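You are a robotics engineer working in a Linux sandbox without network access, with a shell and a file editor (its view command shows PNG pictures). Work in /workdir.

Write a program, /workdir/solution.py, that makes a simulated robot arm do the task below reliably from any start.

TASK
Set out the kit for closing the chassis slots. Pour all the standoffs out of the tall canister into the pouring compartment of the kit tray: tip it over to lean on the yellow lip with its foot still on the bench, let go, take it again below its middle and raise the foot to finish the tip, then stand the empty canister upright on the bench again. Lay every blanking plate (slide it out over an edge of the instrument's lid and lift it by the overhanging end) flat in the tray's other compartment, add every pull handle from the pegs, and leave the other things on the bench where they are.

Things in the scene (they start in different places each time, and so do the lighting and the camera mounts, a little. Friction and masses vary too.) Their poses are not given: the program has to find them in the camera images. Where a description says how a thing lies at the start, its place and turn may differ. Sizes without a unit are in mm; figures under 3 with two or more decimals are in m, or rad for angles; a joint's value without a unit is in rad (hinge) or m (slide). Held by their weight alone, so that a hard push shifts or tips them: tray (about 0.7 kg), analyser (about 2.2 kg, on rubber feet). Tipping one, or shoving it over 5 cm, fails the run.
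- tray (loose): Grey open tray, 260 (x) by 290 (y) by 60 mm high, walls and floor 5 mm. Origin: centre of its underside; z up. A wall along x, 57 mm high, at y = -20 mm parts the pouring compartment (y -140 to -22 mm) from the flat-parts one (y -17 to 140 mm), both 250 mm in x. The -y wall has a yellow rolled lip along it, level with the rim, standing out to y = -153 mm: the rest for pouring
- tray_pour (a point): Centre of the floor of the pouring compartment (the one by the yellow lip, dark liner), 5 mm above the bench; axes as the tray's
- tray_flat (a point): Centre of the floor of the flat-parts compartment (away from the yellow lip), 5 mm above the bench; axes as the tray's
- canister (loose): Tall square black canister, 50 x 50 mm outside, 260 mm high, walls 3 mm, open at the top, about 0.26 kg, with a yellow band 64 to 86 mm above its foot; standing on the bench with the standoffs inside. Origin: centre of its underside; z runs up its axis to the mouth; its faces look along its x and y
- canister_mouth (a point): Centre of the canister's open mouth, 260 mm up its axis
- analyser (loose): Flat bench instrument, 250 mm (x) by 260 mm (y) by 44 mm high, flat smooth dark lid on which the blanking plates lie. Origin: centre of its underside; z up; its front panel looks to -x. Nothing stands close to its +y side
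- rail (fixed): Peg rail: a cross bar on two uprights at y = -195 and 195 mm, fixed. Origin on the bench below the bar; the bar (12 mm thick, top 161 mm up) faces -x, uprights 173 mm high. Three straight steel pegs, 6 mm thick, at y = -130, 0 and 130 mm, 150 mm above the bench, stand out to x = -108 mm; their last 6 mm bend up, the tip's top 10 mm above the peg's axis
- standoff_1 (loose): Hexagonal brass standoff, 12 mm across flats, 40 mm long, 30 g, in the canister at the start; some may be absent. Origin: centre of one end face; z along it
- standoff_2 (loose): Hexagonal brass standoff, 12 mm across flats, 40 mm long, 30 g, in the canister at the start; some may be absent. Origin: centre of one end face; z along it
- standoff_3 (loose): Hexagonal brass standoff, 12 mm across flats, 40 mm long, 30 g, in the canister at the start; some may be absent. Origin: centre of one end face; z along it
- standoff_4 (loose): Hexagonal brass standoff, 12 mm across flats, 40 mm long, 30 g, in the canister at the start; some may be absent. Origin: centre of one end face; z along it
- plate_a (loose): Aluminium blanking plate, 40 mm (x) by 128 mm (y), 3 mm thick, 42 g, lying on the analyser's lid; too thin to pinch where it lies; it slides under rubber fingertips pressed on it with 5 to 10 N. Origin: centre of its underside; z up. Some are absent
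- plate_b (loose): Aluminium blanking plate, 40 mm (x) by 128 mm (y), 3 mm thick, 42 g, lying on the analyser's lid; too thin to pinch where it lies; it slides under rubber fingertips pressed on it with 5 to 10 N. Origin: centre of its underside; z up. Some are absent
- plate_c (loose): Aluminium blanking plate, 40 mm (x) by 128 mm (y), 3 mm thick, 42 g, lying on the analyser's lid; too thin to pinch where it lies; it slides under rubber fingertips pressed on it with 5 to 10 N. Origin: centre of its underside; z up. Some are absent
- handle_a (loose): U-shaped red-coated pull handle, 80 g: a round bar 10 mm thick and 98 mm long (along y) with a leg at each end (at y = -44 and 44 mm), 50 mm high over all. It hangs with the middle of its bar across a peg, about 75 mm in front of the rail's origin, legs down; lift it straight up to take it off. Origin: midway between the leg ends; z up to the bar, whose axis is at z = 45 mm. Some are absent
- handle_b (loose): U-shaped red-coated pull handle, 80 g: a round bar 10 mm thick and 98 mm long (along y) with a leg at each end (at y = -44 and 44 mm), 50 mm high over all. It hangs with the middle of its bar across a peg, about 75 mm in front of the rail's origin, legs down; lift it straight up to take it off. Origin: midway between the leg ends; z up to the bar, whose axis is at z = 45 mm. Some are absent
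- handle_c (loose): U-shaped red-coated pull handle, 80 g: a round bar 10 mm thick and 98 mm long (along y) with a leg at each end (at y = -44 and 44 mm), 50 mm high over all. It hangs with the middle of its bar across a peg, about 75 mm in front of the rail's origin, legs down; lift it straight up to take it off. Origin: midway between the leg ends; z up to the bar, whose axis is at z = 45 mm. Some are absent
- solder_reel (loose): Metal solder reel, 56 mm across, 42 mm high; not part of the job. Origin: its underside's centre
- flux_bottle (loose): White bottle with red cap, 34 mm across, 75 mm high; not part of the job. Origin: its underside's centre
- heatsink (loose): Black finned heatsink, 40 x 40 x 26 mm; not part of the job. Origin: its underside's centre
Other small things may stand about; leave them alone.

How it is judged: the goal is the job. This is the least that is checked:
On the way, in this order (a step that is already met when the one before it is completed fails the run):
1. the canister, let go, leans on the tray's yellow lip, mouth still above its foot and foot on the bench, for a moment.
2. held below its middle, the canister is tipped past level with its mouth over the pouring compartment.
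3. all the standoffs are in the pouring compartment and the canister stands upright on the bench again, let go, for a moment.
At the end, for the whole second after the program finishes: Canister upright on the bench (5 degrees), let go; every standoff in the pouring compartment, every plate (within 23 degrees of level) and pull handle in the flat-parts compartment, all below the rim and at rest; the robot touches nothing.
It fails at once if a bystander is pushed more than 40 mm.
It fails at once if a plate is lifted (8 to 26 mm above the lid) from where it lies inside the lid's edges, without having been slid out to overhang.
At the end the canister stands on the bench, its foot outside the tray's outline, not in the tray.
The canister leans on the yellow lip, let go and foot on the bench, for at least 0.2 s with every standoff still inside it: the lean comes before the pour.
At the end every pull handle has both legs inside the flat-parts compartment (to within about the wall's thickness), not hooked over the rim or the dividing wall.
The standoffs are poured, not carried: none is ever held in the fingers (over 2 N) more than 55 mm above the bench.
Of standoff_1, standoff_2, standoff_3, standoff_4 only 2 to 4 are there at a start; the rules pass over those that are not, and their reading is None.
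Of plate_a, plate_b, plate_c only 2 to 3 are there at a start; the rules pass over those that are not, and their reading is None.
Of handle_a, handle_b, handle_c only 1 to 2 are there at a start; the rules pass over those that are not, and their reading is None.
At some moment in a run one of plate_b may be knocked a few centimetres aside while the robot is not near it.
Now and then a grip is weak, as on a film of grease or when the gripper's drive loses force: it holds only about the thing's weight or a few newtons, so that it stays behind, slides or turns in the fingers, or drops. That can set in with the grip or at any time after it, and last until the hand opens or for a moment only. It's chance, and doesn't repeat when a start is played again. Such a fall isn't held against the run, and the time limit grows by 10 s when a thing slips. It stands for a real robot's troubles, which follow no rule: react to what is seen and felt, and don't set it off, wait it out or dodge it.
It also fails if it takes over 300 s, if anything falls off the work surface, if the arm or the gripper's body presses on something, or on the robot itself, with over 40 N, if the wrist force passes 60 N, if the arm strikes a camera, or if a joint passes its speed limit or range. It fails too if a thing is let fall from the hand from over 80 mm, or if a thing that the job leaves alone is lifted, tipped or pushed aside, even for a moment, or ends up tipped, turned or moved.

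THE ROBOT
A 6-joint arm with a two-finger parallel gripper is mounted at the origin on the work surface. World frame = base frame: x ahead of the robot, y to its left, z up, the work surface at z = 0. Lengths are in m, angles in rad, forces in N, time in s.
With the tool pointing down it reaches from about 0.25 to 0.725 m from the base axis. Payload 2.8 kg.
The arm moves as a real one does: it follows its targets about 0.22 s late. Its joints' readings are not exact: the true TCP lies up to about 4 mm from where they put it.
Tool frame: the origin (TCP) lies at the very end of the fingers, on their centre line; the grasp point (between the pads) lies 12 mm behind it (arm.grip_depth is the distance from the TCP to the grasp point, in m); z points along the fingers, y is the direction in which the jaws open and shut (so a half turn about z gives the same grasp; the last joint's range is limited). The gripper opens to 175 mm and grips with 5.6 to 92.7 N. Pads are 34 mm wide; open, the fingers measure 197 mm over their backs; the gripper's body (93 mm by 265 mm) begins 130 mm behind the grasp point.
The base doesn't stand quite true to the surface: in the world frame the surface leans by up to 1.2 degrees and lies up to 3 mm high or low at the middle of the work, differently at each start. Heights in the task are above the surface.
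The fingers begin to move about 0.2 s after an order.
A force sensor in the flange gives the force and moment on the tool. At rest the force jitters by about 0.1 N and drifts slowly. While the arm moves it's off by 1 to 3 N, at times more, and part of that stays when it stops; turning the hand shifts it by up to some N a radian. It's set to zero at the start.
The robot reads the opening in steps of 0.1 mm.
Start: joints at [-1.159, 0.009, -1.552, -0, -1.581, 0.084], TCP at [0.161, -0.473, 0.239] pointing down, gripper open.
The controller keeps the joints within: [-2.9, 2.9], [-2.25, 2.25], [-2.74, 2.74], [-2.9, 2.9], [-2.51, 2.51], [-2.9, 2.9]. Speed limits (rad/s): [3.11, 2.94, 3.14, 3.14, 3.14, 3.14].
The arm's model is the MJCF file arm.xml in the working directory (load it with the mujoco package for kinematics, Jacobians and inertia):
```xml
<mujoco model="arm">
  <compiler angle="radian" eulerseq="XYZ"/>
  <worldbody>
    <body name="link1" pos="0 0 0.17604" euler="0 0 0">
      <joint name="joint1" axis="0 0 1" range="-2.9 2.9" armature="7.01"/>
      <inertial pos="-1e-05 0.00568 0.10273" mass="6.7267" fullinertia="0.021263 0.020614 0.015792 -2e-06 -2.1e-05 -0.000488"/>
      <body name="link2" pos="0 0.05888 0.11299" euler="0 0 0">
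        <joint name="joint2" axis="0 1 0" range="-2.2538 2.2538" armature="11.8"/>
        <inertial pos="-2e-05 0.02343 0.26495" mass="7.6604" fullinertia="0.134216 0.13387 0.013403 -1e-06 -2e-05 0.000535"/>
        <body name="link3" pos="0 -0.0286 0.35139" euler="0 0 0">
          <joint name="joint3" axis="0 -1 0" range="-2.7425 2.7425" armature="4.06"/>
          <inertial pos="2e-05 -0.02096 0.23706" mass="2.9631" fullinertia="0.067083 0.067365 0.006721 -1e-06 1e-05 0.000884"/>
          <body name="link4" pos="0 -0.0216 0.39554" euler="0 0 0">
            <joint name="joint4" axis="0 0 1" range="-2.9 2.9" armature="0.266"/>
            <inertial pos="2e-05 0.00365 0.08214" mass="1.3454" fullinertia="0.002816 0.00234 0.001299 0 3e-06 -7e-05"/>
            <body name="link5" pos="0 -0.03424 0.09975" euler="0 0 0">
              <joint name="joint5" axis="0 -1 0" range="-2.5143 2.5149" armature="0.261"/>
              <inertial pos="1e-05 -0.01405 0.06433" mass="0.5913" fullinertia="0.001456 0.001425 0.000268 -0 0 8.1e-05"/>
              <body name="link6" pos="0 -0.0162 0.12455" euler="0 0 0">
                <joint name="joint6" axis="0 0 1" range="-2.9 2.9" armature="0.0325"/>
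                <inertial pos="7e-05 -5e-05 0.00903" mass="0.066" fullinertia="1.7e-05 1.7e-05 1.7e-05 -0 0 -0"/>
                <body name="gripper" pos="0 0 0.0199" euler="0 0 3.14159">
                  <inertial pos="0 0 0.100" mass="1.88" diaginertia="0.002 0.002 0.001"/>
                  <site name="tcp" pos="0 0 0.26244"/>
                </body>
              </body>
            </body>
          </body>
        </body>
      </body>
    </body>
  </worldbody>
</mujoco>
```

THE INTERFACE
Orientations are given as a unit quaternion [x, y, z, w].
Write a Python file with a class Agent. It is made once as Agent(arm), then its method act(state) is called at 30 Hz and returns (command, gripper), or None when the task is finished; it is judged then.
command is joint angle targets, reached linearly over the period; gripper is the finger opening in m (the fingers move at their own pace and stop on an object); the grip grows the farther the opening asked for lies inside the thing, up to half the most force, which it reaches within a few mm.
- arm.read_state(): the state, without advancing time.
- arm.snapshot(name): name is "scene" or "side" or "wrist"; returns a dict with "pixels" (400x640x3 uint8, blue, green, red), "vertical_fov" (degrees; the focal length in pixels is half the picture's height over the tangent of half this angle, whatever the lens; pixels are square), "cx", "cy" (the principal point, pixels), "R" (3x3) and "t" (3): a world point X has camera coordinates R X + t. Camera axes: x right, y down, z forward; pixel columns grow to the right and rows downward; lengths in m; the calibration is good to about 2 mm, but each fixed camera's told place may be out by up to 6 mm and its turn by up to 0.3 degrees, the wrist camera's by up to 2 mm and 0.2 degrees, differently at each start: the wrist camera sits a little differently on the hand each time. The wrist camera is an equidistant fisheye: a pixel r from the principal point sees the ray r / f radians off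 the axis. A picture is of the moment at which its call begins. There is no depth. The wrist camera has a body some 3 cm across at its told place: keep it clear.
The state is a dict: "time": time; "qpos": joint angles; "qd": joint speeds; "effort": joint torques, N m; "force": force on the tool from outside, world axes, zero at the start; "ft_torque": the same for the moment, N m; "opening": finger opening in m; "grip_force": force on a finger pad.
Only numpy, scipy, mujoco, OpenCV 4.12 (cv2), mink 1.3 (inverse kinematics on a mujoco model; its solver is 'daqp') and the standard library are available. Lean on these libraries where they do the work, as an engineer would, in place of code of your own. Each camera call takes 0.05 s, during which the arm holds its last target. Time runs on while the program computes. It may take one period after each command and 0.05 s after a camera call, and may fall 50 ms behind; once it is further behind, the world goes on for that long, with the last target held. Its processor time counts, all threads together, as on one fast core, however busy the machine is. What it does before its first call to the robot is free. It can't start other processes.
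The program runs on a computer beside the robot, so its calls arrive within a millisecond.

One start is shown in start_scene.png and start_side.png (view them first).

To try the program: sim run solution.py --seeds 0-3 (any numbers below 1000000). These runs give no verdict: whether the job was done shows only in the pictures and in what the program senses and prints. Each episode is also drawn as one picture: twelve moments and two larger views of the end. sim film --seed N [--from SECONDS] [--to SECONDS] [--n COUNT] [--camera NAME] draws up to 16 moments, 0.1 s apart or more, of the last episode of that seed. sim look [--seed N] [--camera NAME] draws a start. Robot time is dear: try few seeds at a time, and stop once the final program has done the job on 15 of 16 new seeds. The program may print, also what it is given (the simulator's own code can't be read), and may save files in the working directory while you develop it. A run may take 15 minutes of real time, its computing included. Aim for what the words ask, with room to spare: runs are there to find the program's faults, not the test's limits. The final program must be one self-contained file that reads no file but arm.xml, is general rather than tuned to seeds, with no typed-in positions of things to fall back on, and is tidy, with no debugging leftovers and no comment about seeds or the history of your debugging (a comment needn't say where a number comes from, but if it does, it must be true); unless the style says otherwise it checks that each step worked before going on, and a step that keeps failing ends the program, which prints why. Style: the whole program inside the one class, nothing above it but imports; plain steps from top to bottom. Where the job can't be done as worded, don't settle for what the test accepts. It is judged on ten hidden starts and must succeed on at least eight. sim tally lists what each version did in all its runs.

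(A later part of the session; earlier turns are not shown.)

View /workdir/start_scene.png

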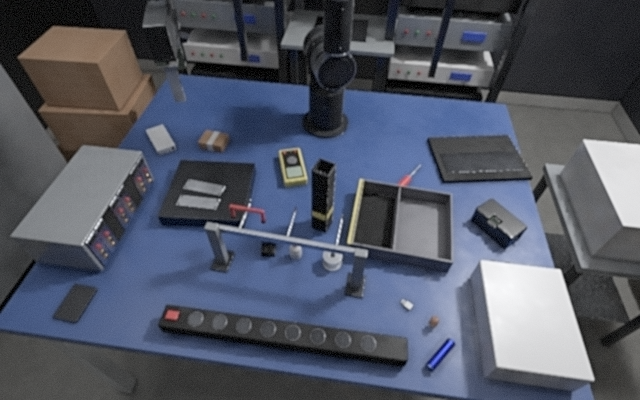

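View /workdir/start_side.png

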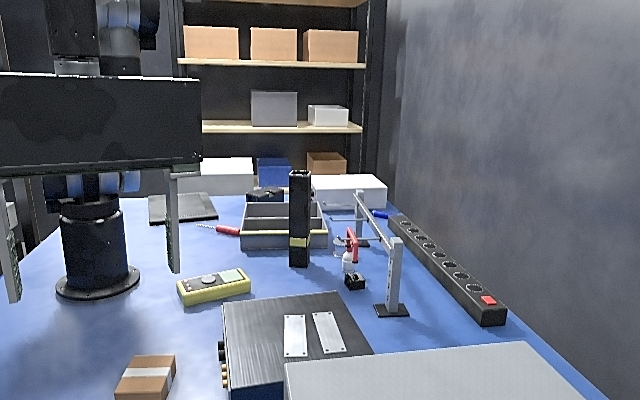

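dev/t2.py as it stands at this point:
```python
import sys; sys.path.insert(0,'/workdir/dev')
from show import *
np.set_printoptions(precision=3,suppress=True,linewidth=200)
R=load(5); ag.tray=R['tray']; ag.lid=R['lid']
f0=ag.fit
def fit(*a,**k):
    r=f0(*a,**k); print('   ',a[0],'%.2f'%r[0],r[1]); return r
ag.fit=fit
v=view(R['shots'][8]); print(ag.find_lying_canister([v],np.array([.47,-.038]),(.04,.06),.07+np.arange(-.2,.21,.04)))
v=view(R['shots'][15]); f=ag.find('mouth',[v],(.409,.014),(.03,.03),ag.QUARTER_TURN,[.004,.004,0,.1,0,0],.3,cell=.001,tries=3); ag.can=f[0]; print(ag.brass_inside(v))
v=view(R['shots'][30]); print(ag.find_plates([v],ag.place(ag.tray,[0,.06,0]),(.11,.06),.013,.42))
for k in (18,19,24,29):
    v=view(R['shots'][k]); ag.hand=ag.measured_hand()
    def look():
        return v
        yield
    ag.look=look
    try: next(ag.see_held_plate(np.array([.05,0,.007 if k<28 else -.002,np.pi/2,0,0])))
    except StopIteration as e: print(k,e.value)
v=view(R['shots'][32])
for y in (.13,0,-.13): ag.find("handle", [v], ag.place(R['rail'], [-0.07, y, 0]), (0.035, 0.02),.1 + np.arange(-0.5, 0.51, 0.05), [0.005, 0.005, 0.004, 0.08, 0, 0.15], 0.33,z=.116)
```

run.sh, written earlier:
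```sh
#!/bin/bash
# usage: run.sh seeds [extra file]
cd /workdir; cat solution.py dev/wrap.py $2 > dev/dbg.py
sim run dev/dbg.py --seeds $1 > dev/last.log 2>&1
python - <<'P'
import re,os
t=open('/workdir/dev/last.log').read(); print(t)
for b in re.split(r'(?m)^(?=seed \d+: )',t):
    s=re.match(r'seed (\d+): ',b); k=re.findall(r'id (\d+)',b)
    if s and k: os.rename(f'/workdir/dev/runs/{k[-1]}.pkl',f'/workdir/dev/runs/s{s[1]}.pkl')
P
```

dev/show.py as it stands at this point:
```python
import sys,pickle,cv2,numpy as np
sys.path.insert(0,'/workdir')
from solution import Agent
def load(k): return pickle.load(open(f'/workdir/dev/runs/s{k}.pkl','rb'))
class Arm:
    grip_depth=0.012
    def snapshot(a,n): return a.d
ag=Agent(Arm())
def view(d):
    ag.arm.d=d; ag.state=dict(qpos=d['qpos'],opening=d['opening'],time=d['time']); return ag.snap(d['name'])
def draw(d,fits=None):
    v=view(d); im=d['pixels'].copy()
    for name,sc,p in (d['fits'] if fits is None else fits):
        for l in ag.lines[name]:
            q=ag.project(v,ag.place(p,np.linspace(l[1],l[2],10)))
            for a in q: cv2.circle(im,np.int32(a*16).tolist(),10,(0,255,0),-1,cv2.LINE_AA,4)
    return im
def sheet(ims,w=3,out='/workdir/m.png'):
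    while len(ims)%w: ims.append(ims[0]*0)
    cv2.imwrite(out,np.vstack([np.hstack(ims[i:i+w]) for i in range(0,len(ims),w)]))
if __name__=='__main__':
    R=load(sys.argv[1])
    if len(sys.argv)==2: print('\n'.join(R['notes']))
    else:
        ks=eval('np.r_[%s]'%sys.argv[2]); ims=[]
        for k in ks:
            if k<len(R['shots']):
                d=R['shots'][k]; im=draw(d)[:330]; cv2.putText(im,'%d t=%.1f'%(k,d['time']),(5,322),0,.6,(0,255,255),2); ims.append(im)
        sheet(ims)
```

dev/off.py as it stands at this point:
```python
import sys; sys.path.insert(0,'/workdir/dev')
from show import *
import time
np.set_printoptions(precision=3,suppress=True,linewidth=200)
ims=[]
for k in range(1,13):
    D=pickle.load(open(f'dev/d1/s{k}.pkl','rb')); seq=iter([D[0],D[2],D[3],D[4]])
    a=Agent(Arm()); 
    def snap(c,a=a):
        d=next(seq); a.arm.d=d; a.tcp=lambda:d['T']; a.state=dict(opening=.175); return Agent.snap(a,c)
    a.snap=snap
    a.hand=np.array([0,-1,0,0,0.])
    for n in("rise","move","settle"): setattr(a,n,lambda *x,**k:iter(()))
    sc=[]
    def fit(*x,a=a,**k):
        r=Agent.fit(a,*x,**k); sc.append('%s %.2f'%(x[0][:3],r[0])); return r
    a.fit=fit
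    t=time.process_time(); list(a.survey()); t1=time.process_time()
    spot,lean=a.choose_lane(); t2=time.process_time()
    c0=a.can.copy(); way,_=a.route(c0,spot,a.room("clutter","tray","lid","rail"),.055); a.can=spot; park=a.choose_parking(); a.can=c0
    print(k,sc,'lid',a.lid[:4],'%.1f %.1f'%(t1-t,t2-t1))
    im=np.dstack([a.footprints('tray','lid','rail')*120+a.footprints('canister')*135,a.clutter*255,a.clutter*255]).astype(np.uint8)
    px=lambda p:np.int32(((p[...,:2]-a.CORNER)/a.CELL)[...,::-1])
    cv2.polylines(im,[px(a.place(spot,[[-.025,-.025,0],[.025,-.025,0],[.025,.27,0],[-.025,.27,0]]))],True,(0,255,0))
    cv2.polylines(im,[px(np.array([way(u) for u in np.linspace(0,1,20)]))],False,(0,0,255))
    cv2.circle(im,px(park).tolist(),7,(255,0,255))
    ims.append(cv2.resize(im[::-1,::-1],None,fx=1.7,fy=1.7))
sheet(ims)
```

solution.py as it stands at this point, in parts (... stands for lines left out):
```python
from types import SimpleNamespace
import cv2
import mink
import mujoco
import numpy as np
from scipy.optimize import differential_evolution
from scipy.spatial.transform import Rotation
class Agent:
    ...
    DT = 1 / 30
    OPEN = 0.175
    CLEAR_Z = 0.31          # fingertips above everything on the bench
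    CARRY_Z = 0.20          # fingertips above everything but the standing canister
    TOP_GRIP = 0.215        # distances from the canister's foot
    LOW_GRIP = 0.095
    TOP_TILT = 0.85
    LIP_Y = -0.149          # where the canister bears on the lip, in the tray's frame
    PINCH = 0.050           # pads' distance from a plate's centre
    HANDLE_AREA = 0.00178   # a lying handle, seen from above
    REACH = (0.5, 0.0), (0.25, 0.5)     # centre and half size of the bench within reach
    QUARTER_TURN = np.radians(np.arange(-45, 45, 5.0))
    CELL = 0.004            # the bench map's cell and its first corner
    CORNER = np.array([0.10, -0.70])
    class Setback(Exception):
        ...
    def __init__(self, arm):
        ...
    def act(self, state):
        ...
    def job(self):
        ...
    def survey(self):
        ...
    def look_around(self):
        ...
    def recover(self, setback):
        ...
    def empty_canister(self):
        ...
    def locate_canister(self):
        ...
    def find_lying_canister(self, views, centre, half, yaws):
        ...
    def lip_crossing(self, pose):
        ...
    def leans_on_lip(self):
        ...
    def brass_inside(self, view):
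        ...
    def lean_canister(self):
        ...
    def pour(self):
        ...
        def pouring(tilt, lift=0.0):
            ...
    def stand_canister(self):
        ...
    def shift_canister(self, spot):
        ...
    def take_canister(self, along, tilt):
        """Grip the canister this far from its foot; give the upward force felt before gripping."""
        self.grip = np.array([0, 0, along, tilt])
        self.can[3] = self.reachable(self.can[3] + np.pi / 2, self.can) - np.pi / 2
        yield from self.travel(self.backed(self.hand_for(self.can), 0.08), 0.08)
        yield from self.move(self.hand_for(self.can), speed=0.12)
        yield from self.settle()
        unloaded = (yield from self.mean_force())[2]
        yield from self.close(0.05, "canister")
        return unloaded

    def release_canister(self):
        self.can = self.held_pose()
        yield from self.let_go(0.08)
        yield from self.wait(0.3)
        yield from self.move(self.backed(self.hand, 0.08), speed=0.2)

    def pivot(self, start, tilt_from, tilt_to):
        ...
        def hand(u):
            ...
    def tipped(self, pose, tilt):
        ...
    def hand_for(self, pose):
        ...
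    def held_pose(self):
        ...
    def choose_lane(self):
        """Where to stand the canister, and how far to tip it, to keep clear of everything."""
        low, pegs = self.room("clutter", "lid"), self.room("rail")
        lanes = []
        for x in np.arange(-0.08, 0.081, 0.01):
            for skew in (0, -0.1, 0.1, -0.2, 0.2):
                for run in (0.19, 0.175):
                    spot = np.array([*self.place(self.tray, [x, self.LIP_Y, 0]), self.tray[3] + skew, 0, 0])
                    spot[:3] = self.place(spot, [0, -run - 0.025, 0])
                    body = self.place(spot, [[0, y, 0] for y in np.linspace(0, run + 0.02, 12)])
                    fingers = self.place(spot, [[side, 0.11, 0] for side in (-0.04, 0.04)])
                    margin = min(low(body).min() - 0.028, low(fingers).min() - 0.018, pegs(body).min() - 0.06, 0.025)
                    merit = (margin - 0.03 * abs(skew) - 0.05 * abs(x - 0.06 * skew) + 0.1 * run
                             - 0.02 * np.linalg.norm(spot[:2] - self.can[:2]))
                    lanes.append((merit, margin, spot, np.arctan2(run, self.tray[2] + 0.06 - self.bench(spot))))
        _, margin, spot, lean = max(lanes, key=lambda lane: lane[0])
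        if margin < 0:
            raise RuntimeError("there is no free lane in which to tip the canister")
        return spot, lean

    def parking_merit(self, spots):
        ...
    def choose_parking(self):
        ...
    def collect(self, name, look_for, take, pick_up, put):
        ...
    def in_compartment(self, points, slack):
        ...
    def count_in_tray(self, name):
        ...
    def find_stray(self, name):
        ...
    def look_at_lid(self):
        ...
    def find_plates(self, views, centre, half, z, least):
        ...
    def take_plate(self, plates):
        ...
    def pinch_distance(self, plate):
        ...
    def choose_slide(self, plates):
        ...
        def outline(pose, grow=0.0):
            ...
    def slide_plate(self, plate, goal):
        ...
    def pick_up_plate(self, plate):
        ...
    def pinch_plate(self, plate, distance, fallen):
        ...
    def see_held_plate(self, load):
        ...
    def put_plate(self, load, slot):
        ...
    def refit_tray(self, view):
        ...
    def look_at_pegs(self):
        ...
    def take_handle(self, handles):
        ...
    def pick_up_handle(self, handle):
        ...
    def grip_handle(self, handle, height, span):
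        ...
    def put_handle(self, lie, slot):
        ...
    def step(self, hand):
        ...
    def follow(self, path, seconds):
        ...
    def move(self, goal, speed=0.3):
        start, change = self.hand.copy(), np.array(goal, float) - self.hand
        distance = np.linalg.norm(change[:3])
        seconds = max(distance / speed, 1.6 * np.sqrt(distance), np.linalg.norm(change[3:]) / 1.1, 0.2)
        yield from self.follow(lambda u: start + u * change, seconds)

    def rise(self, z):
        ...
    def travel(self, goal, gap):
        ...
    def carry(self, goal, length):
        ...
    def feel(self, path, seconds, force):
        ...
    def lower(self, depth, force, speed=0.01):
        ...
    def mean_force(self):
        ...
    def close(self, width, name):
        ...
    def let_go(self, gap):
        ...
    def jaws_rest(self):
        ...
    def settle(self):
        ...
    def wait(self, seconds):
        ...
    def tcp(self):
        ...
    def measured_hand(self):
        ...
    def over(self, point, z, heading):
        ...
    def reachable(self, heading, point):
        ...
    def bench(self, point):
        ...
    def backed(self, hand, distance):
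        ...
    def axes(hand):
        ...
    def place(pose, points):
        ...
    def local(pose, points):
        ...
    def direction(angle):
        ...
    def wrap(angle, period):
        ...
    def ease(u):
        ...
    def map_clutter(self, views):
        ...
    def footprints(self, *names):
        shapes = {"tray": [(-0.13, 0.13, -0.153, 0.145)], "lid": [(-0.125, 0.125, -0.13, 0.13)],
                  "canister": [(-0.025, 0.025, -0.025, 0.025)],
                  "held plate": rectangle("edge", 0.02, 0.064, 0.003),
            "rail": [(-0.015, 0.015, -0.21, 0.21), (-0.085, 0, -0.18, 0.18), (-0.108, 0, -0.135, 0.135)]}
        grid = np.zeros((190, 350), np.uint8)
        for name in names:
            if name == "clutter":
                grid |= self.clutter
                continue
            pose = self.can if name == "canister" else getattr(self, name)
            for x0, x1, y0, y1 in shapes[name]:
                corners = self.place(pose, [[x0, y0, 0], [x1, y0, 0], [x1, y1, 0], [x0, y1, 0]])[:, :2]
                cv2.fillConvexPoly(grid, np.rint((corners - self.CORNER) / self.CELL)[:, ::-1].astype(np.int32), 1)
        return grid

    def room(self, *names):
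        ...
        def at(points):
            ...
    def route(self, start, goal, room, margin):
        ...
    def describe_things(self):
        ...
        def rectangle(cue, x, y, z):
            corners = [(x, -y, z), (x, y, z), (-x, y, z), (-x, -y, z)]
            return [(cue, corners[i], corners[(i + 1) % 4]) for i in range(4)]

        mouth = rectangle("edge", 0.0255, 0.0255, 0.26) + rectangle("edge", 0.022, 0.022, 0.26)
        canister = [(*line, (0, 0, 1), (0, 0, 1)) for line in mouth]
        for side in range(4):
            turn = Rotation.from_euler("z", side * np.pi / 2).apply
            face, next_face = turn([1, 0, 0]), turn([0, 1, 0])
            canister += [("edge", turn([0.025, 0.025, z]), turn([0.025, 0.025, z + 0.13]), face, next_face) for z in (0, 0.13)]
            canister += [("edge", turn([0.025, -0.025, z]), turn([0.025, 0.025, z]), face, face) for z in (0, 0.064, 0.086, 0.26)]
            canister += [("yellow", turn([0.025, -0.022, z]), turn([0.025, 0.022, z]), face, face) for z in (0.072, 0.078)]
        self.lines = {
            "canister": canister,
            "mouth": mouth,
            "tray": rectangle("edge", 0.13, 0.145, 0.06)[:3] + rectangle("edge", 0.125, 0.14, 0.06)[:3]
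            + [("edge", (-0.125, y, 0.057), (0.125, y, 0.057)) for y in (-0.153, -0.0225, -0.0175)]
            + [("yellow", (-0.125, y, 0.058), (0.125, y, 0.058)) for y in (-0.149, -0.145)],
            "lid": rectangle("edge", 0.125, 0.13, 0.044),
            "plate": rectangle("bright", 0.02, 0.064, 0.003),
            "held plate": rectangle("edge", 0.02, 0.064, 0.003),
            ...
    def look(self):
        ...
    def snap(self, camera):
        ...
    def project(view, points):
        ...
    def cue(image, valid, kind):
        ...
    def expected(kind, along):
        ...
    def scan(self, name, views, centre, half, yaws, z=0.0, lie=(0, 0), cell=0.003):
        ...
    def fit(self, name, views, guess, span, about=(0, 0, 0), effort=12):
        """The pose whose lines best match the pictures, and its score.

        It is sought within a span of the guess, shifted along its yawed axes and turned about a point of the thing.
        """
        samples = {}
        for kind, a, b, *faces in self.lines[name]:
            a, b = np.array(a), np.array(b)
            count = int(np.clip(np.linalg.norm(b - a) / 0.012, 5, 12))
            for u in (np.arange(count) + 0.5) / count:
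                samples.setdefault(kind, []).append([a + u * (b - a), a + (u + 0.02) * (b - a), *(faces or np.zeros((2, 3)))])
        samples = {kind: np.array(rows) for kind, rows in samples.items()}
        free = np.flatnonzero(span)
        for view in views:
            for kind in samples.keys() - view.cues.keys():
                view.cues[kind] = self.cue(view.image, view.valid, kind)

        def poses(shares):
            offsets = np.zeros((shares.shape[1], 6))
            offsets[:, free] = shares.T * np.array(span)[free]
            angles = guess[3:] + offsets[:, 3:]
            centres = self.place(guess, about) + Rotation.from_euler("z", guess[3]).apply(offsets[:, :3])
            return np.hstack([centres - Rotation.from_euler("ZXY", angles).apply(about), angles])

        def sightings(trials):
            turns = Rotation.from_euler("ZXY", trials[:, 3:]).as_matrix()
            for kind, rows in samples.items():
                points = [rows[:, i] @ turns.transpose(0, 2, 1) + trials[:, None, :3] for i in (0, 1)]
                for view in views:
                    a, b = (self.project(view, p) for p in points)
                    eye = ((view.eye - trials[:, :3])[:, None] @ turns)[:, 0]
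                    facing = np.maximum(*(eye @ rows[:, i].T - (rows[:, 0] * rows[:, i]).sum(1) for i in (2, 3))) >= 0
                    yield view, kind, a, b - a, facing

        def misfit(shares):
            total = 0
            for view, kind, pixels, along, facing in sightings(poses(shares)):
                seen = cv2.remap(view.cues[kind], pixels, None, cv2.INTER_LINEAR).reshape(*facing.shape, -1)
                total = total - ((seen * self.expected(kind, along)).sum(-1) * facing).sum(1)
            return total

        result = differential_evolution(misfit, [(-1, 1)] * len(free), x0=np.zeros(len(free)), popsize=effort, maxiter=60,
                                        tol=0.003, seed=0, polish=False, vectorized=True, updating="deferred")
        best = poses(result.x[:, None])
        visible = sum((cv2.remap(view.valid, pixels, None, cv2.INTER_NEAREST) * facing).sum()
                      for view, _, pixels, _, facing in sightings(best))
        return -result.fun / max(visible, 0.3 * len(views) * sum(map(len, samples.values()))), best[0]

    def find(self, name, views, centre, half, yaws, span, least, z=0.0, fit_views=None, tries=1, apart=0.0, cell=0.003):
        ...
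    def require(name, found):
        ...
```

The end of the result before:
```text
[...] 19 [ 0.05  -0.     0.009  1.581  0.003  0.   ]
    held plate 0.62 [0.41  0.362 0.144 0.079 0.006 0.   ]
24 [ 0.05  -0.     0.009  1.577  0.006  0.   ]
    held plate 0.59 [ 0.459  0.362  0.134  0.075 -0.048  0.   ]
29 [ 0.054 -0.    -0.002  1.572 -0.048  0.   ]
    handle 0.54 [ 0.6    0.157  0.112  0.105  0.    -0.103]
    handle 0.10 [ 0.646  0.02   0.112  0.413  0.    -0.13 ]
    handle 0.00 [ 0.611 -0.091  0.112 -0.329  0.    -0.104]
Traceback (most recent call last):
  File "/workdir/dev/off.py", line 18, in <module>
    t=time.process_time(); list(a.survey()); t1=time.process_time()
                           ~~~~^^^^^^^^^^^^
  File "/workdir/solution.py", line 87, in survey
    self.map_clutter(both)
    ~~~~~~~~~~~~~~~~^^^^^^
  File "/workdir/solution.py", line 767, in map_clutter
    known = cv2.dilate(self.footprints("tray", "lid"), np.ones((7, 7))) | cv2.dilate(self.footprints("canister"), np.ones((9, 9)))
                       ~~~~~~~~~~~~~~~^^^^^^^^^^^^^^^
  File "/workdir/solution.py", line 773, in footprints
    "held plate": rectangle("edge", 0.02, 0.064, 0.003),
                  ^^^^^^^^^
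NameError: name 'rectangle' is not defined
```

```bash
cd /workdir; python - <<'E'
s=open('solution.py').read()
a='''                  "held plate": rectangle("edge", 0.02, 0.064, 0.003),
            "rail": [(-0.015'''
assert a in s
s=s.replace(a,'''                  "rail": [(-0.015''').replace("np.linalg.norm(change[3:]) / 1.1","np.linalg.norm(change[3:]) / 1.0")
open('solution.py','w').write(s)
E
OMP_NUM_THREADS=1 python dev/off.py && time dev/run.sh 4,8,9,12 
```

```text
1 ['tra 0.69', 'rai 0.46', 'can 0.40', 'can 0.03', 'can 0.03', 'pla 0.63', 'pla 0.66', 'lid 0.45'] lid [ 0.389 -0.328  0.004  0.002] 7.1 0.1
2 ['tra 0.67', 'rai 0.58', 'can 0.45', 'can 0.23', 'can 0.03', 'pla 0.68', 'pla 0.69', 'lid 0.46'] lid [ 0.414 -0.367 -0.007 -0.022] 6.7 0.1
3 ['tra 0.67', 'rai 0.57', 'can 0.38', 'can 0.16', 'can 0.15', 'pla 0.70', 'pla 0.69', 'lid 0.48'] lid [ 0.449 -0.313 -0.005  0.029] 6.8 0.1
Traceback (most recent call last):
  File "/workdir/dev/off.py", line 19, in <module>
    spot,lean=a.choose_lane(); t2=time.process_time()
              ~~~~~~~~~~~~~^^
  File "/workdir/solution.py", line 311, in choose_lane
    raise RuntimeError("there is no free lane in which to tip the canister")
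RuntimeError: there is no free lane in which to tip the canister
```

```bash
cd /workdir; sed -e 's/        if margin < 0:/        print(round(margin,4),np.round(spot,3),lean)\n        if margin < -1:/' solution.py > /tmp/solution.py; sed "s|sys.path.insert(0,'/workdir')|sys.path.insert(0,'/tmp')|" dev/show.py > /tmp/show.py; sed "s|/workdir/dev'|/tmp'|" dev/off.py > /tmp/off.py;  OMP_NUM_THREADS=1 python /tmp/off.py
```

View /workdir/m.png

```text
0.025 [ 0.425 -0.014  0.002 -0.112  0.     0.   ] 1.2678952139177015
1 ['tra 0.69', 'rai 0.46', 'can 0.40', 'can 0.03', 'can 0.03', 'pla 0.63', 'pla 0.66', 'lid 0.45'] lid [ 0.389 -0.328  0.004  0.002] 5.9 0.1
0.025 [ 0.464 -0.069  0.003  0.094  0.     0.   ] 1.2387571446571386
2 ['tra 0.67', 'rai 0.58', 'can 0.45', 'can 0.23', 'can 0.03', 'pla 0.68', 'pla 0.69', 'lid 0.46'] lid [ 0.414 -0.367 -0.007 -0.022] 5.4 0.1
0.025 [ 0.434 -0.009  0.001 -0.002  0.     0.   ] 1.2492329031276765
3 ['tra 0.67', 'rai 0.57', 'can 0.38', 'can 0.16', 'can 0.15', 'pla 0.70', 'pla 0.69', 'lid 0.48'] lid [ 0.449 -0.313 -0.005  0.029] 6.2 0.1
-0.0012 [ 0.536 -0.069  0.003 -0.03   0.     0.   ] 1.2732180974714962
4 ['tra 0.61', 'rai 0.46', 'can 0.39', 'can 0.02', 'can 0.09', 'pla 0.65', 'pla 0.72', 'lid 0.52'] lid [ 0.488 -0.305  0.006 -0.071] 8.2 0.1
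0.025 [ 0.475 -0.056  0.005  0.084  0.     0.   ] 1.2334468378221508
5 ['tra 0.63', 'rai 0.53', 'can 0.46', 'can 0.08', 'can 0.03', 'pla 0.69', 'pla 0.70', 'lid 0.50'] lid [ 0.439 -0.342 -0.007 -0.134] 7.6 0.1
0.025 [ 0.504 -0.012  0.008  0.029  0.     0.   ] 1.2625259466232297
6 ['tra 0.66', 'rai 0.50', 'can 0.42', 'can 0.14', 'can 0.29', 'pla 0.75', 'pla 0.75', 'lid 0.51'] lid [ 0.411 -0.293  0.007  0.111] 7.3 0.1
0.025 [ 0.449 -0.06   0.008 -0.103  0.     0.   ] 1.2393932626578823
7 ['tra 0.67', 'rai 0.44', 'can 0.41', 'can 0.03', 'can -0.01', 'pla 0.74', 'pla 0.72', 'lid 0.53'] lid [ 0.417 -0.348 -0.002  0.085] 7.9 0.1
0.025 [ 0.449 -0.025  0.004 -0.072  0.     0.   ] 1.2671262395442173
8 ['tra 0.63', 'rai 0.49', 'can 0.52', 'can -0.00', 'can 0.02', 'pla 0.68', 'pla 0.61', 'lid 0.52'] lid [ 0.439 -0.319  0.005 -0.102] 8.4 0.1
0.025 [ 0.511 -0.097 -0.     0.076  0.     0.   ] 1.2820099488616599
9 ['tra 0.58', 'rai 0.50', 'can 0.35', 'can 0.27', 'can 0.04', 'pla 0.70', 'pla 0.70', 'lid 0.48'] lid [ 0.41  -0.324  0.005 -0.111] 6.6 0.1
0.025 [ 0.456 -0.08   0.006 -0.111  0.     0.   ] 1.246798859344421
10 ['tra 0.68', 'rai 0.42', 'can 0.41', 'can 0.03', 'can 0.02', 'pla 0.71', 'pla 0.68', 'lid 0.53'] lid [ 0.409 -0.346 -0.001  0.041] 8.0 0.1
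0.025 [ 0.511 -0.045 -0.006  0.146  0.     0.   ] 1.2868400849842825
11 ['tra 0.60', 'rai 0.57', 'can 0.42', 'can 0.19', 'can 0.00', 'pla 0.69', 'pla 0.69', 'lid 0.52'] lid [ 0.384 -0.321  0.002 -0.13 ] 7.9 0.1
0.025 [ 0.429 -0.01   0.002 -0.1    0.     0.   ] 1.276225994036706
12 ['tra 0.63', 'rai 0.58', 'can 0.41', 'can 0.31', 'can 0.13', 'pla 0.67', 'pla 0.56', 'lid 0.51'] lid [ 0.41  -0.29   0.006 -0.075] 6.3 0.1
```

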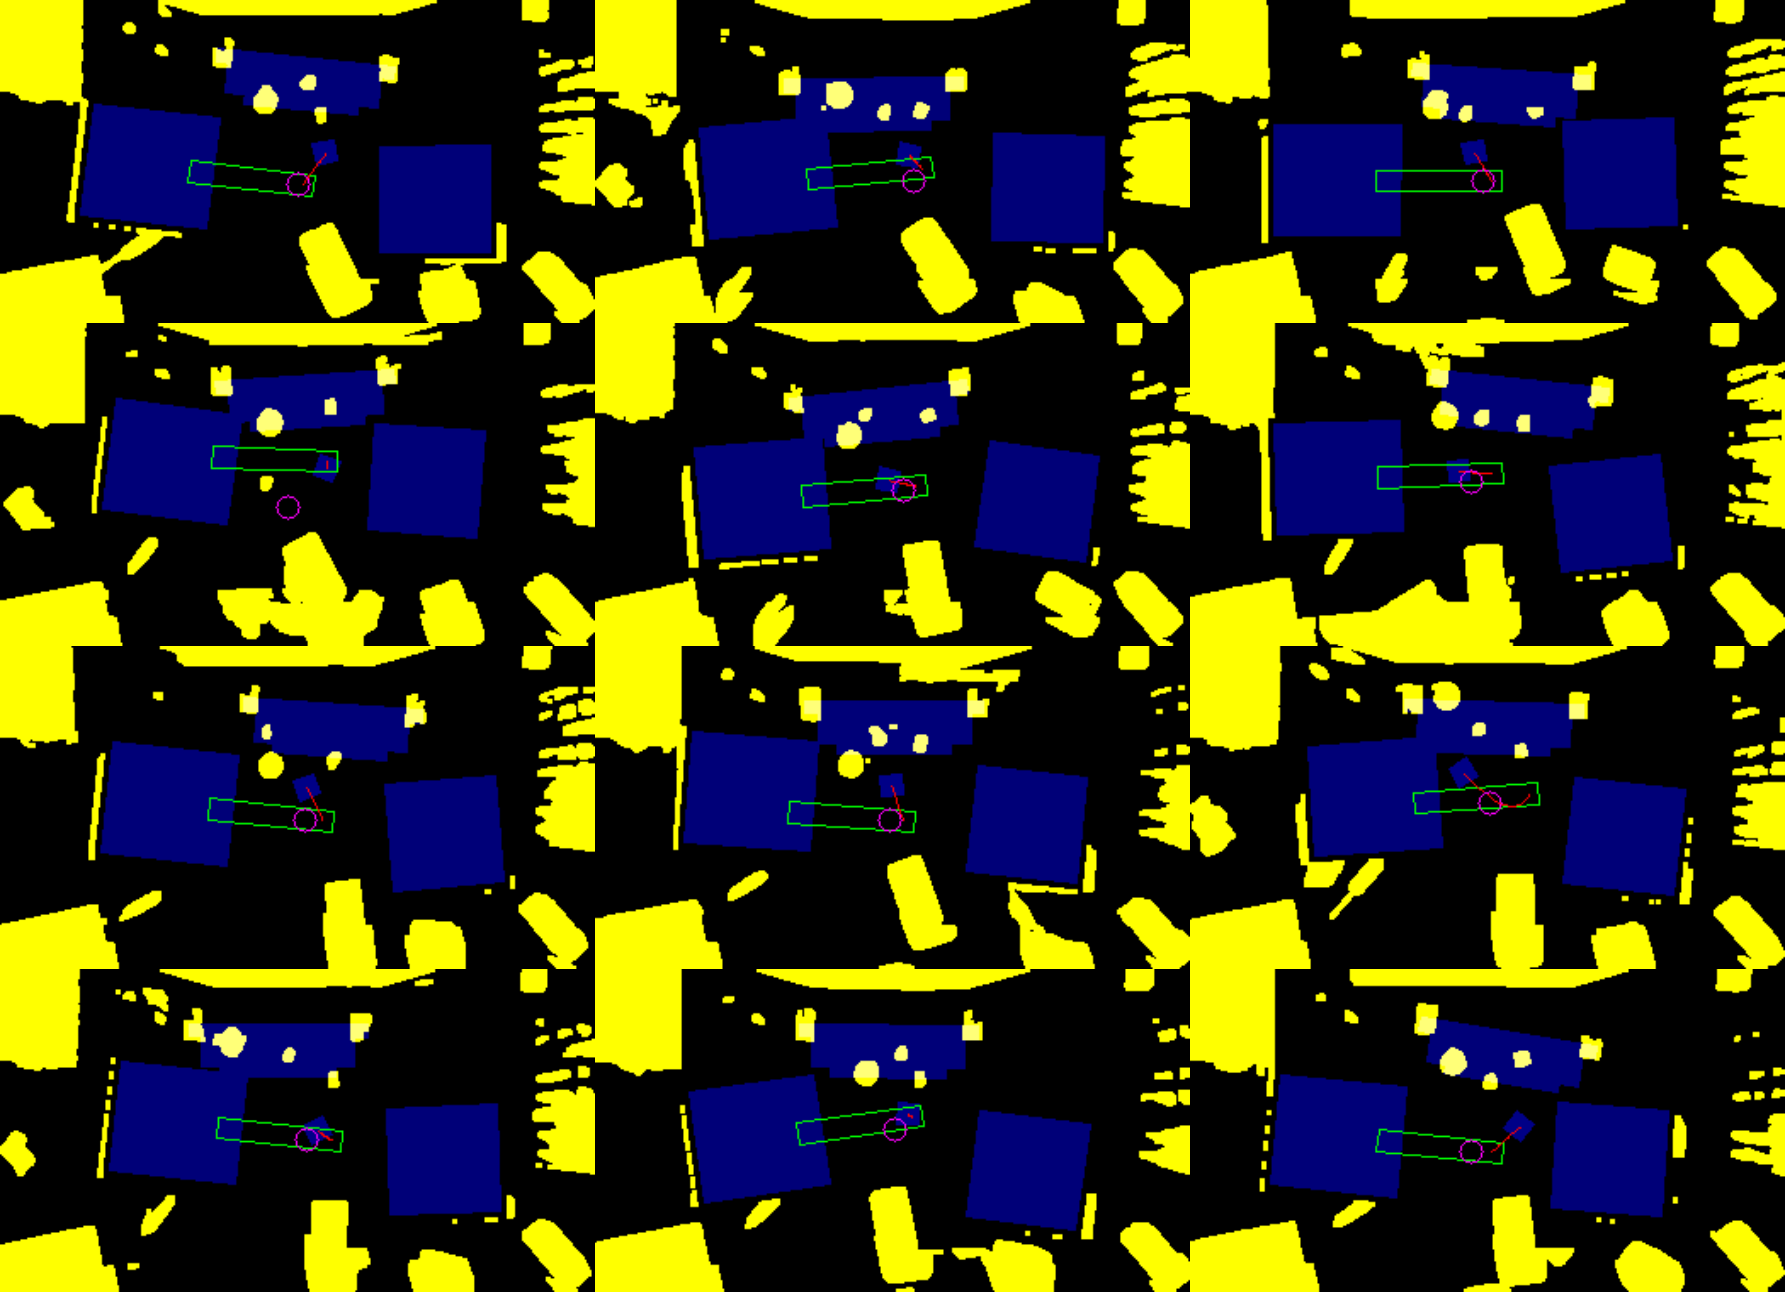

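```bash
cd /workdir; cat > dev/rep.py <<'E'
class F:
    def __init__(s,p='/workdir/solution.py'): s.p=p; s.t=open(p).read()
    def rep(s,a,b,n=1):
        assert s.t.count(a)>=1 and (n==0 or s.t.count(a)==n),(s.t.count(a),a); s.t=s.t.replace(a,b)
    def between(s,a,b,new):
        i=s.t.index(a); s.t=s.t[:i]+new+s.t[s.t.index(b,i):]
    def save(s): open(s.p,'w').write(s.t)
E
python - <<'E'
import sys; sys.path.insert(0,'dev')
from rep import F
f=F()
f.rep("for x in np.arange(-0.08, 0.081, 0.01):","for x in np.arange(-0.08, 0.081, 0.005):")
f.rep("for skew in (0, -0.1, 0.1, -0.2, 0.2):","for skew in np.arange(-0.24, 0.25, 0.06):")
f.rep("fingers = self.place(spot, [[side, 0.11, 0] for side in (-0.04, 0.04)])","fingers = self.place(spot, [[side, y, 0] for side in (-0.046, 0.046) for y in (0.09, 0.108, 0.125)])")
f.rep("low(fingers).min() - 0.018, pegs(body).min() - 0.06, 0.025)","low(fingers).min() - 0.003, pegs(body).min() - 0.049, 0.03)")
f.rep("(-0.085, 0, -0.18, 0.18), (-0.108, 0, -0.135, 0.135)]","(-0.085, 0, -0.18, 0.18)]\n                  + [(-0.108, 0, y - 0.003, y + 0.003) for y in (-0.13, 0, 0.13)]")
f.rep("self.backed(self.hand_for(self.can), 0.08), 0.08)","self.backed(self.hand_for(self.can), 0.08), 0.07)")
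f.rep("self.let_go(0.08)","self.let_go(0.07)")
f.rep("max(visible, 0.3 *","max(visible, 0.55 *")
f.save()
E
OMP_NUM_THREADS=1 python dev/off.py | cut -c1-110; cp m.png m1.png;  OMP_NUM_THREADS=1 python dev/t2.py | head -8;  time dev/run.sh 4,8,9,12 
```

```text
1 ['tra 0.69', 'rai 0.46', 'can 0.40', 'can 0.02', 'can 0.01', 'pla 0.63', 'pla 0.66', 'lid 0.45'] lid [ 0.389
2 ['tra 0.67', 'rai 0.58', 'can 0.45', 'can 0.13', 'can 0.02', 'pla 0.68', 'pla 0.69', 'lid 0.46'] lid [ 0.414
3 ['tra 0.67', 'rai 0.57', 'can 0.38', 'can 0.16', 'can 0.15', 'pla 0.70', 'pla 0.69', 'lid 0.48'] lid [ 0.449
4 ['tra 0.61', 'rai 0.46', 'can 0.39', 'can 0.01', 'can 0.05', 'pla 0.65', 'pla 0.72', 'lid 0.52'] lid [ 0.488
5 ['tra 0.63', 'rai 0.53', 'can 0.46', 'can 0.07', 'can 0.03', 'pla 0.69', 'pla 0.70', 'lid 0.50'] lid [ 0.439
6 ['tra 0.66', 'rai 0.50', 'can 0.40', 'can 0.08', 'can 0.18', 'pla 0.75', 'pla 0.75', 'lid 0.51'] lid [ 0.411
7 ['tra 0.67', 'rai 0.44', 'can 0.41', 'can 0.02', 'can -0.00', 'pla 0.74', 'pla 0.72', 'lid 0.53'] lid [ 0.41
8 ['tra 0.63', 'rai 0.49', 'can 0.48', 'can -0.00', 'can 0.01', 'pla 0.68', 'pla 0.61', 'lid 0.52'] lid [ 0.43
9 ['tra 0.58', 'rai 0.50', 'can 0.35', 'can 0.17', 'can 0.02', 'pla 0.70', 'pla 0.70', 'lid 0.48'] lid [ 0.41 
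10 ['tra 0.68', 'rai 0.42', 'can 0.41', 'can 0.01', 'can 0.01', 'pla 0.71', 'pla 0.68', 'lid 0.53'] lid [ 0.40
11 ['tra 0.60', 'rai 0.57', 'can 0.42', 'can 0.10', 'can 0.00', 'pla 0.69', 'pla 0.69', 'lid 0.52'] lid [ 0.38
12 ['tra 0.63', 'rai 0.58', 'can 0.41', 'can 0.20', 'can 0.07', 'pla 0.67', 'pla 0.56', 'lid 0.51'] lid [ 0.41
    canister 0.47 [ 0.469 -0.042  0.024  0.064 -1.306  0.   ]
    canister 0.36 [ 0.469 -0.032  0.024  0.07  -1.25   0.   ]
    canister 0.22 [ 0.469 -0.041  0.024  0.071 -1.39   0.   ]
    canister 0.27 [ 0.469 -0.044  0.024  0.071 -1.39   0.   ]
[array([ 0.469, -0.042,  0.024,  0.064, -1.249,  0.   ])]
    mouth 0.62 [0.409 0.012 0.    0.063 0.    0.   ]
    mouth 0.21 [0.407 0.042 0.    0.073 0.    0.   ]
    mouth 0.09 [ 0.421 -0.02   0.     0.591  0.     0.   ]
seed 4: ran (136.2 s, 3.37 s of it while the program computed)
  peaks (forces smoothed over 0.04 s; joint_speed as a share of its limit): {'wrist_N': 17.0, 'joint_speed': 0.73}
  printed:
    The kit is set out.
    id 37675 wall 450 snap 27 n 26
seed 8: stopped at 142.86 s: the arm or the gripper's body pressed on something with over 40 N (142.86 s, 3.83 s of it while the program computed)
  peaks (forces smoothed over 0.04 s; joint_speed as a share of its limit): {'wrist_N': 43.91, 'joint_speed': 0.68}
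  printed:
    id 48973 wall 524 snap 29 n 27
seed 9: ran (285.3 s, 5.88 s of it while the program computed)
  peaks (forces smoothed over 0.04 s; joint_speed as a share of its limit): {'wrist_N': 20.67, 'joint_speed': 0.6}
  printed:
    152 s: the plate does not slide out far enough
    174 s: the plate does not slide out far enough
    196 s: the plate does not slide out far enough
    217 s: the plate does not slide out far enough
    239 s: the plate does not slide out far enough
    261 s: the plate does not slide out far enough
    283 s: the plate does not slide out far enough
    Stopped at 284 s: a plate is not in the tray after repeated tries
    id 03660 wall 877 snap 44 n 51
seed 12: ran (182.13 s, 3.68 s of it while the program computed)
  peaks (forces smoothed over 0.04 s; joint_speed as a share of its limit): {'wrist_N': 19.43, 'joint_speed': 0.73}
  printed:
    The kit is set out.
    id 67839 wall 579 snap 32 n 35
seed 4 drawn, picture: /workdir/pics/film_18_4.png
seed 8 drawn, picture: /workdir/pics/film_18_8.png
seed 9 drawn, picture: /workdir/pics/film_18_9.png
seed 12 drawn, picture: /workdir/pics/film_18_12.png
4 run


real	14m52.339s
user	0m0.133s
sys	0m0.028s
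```

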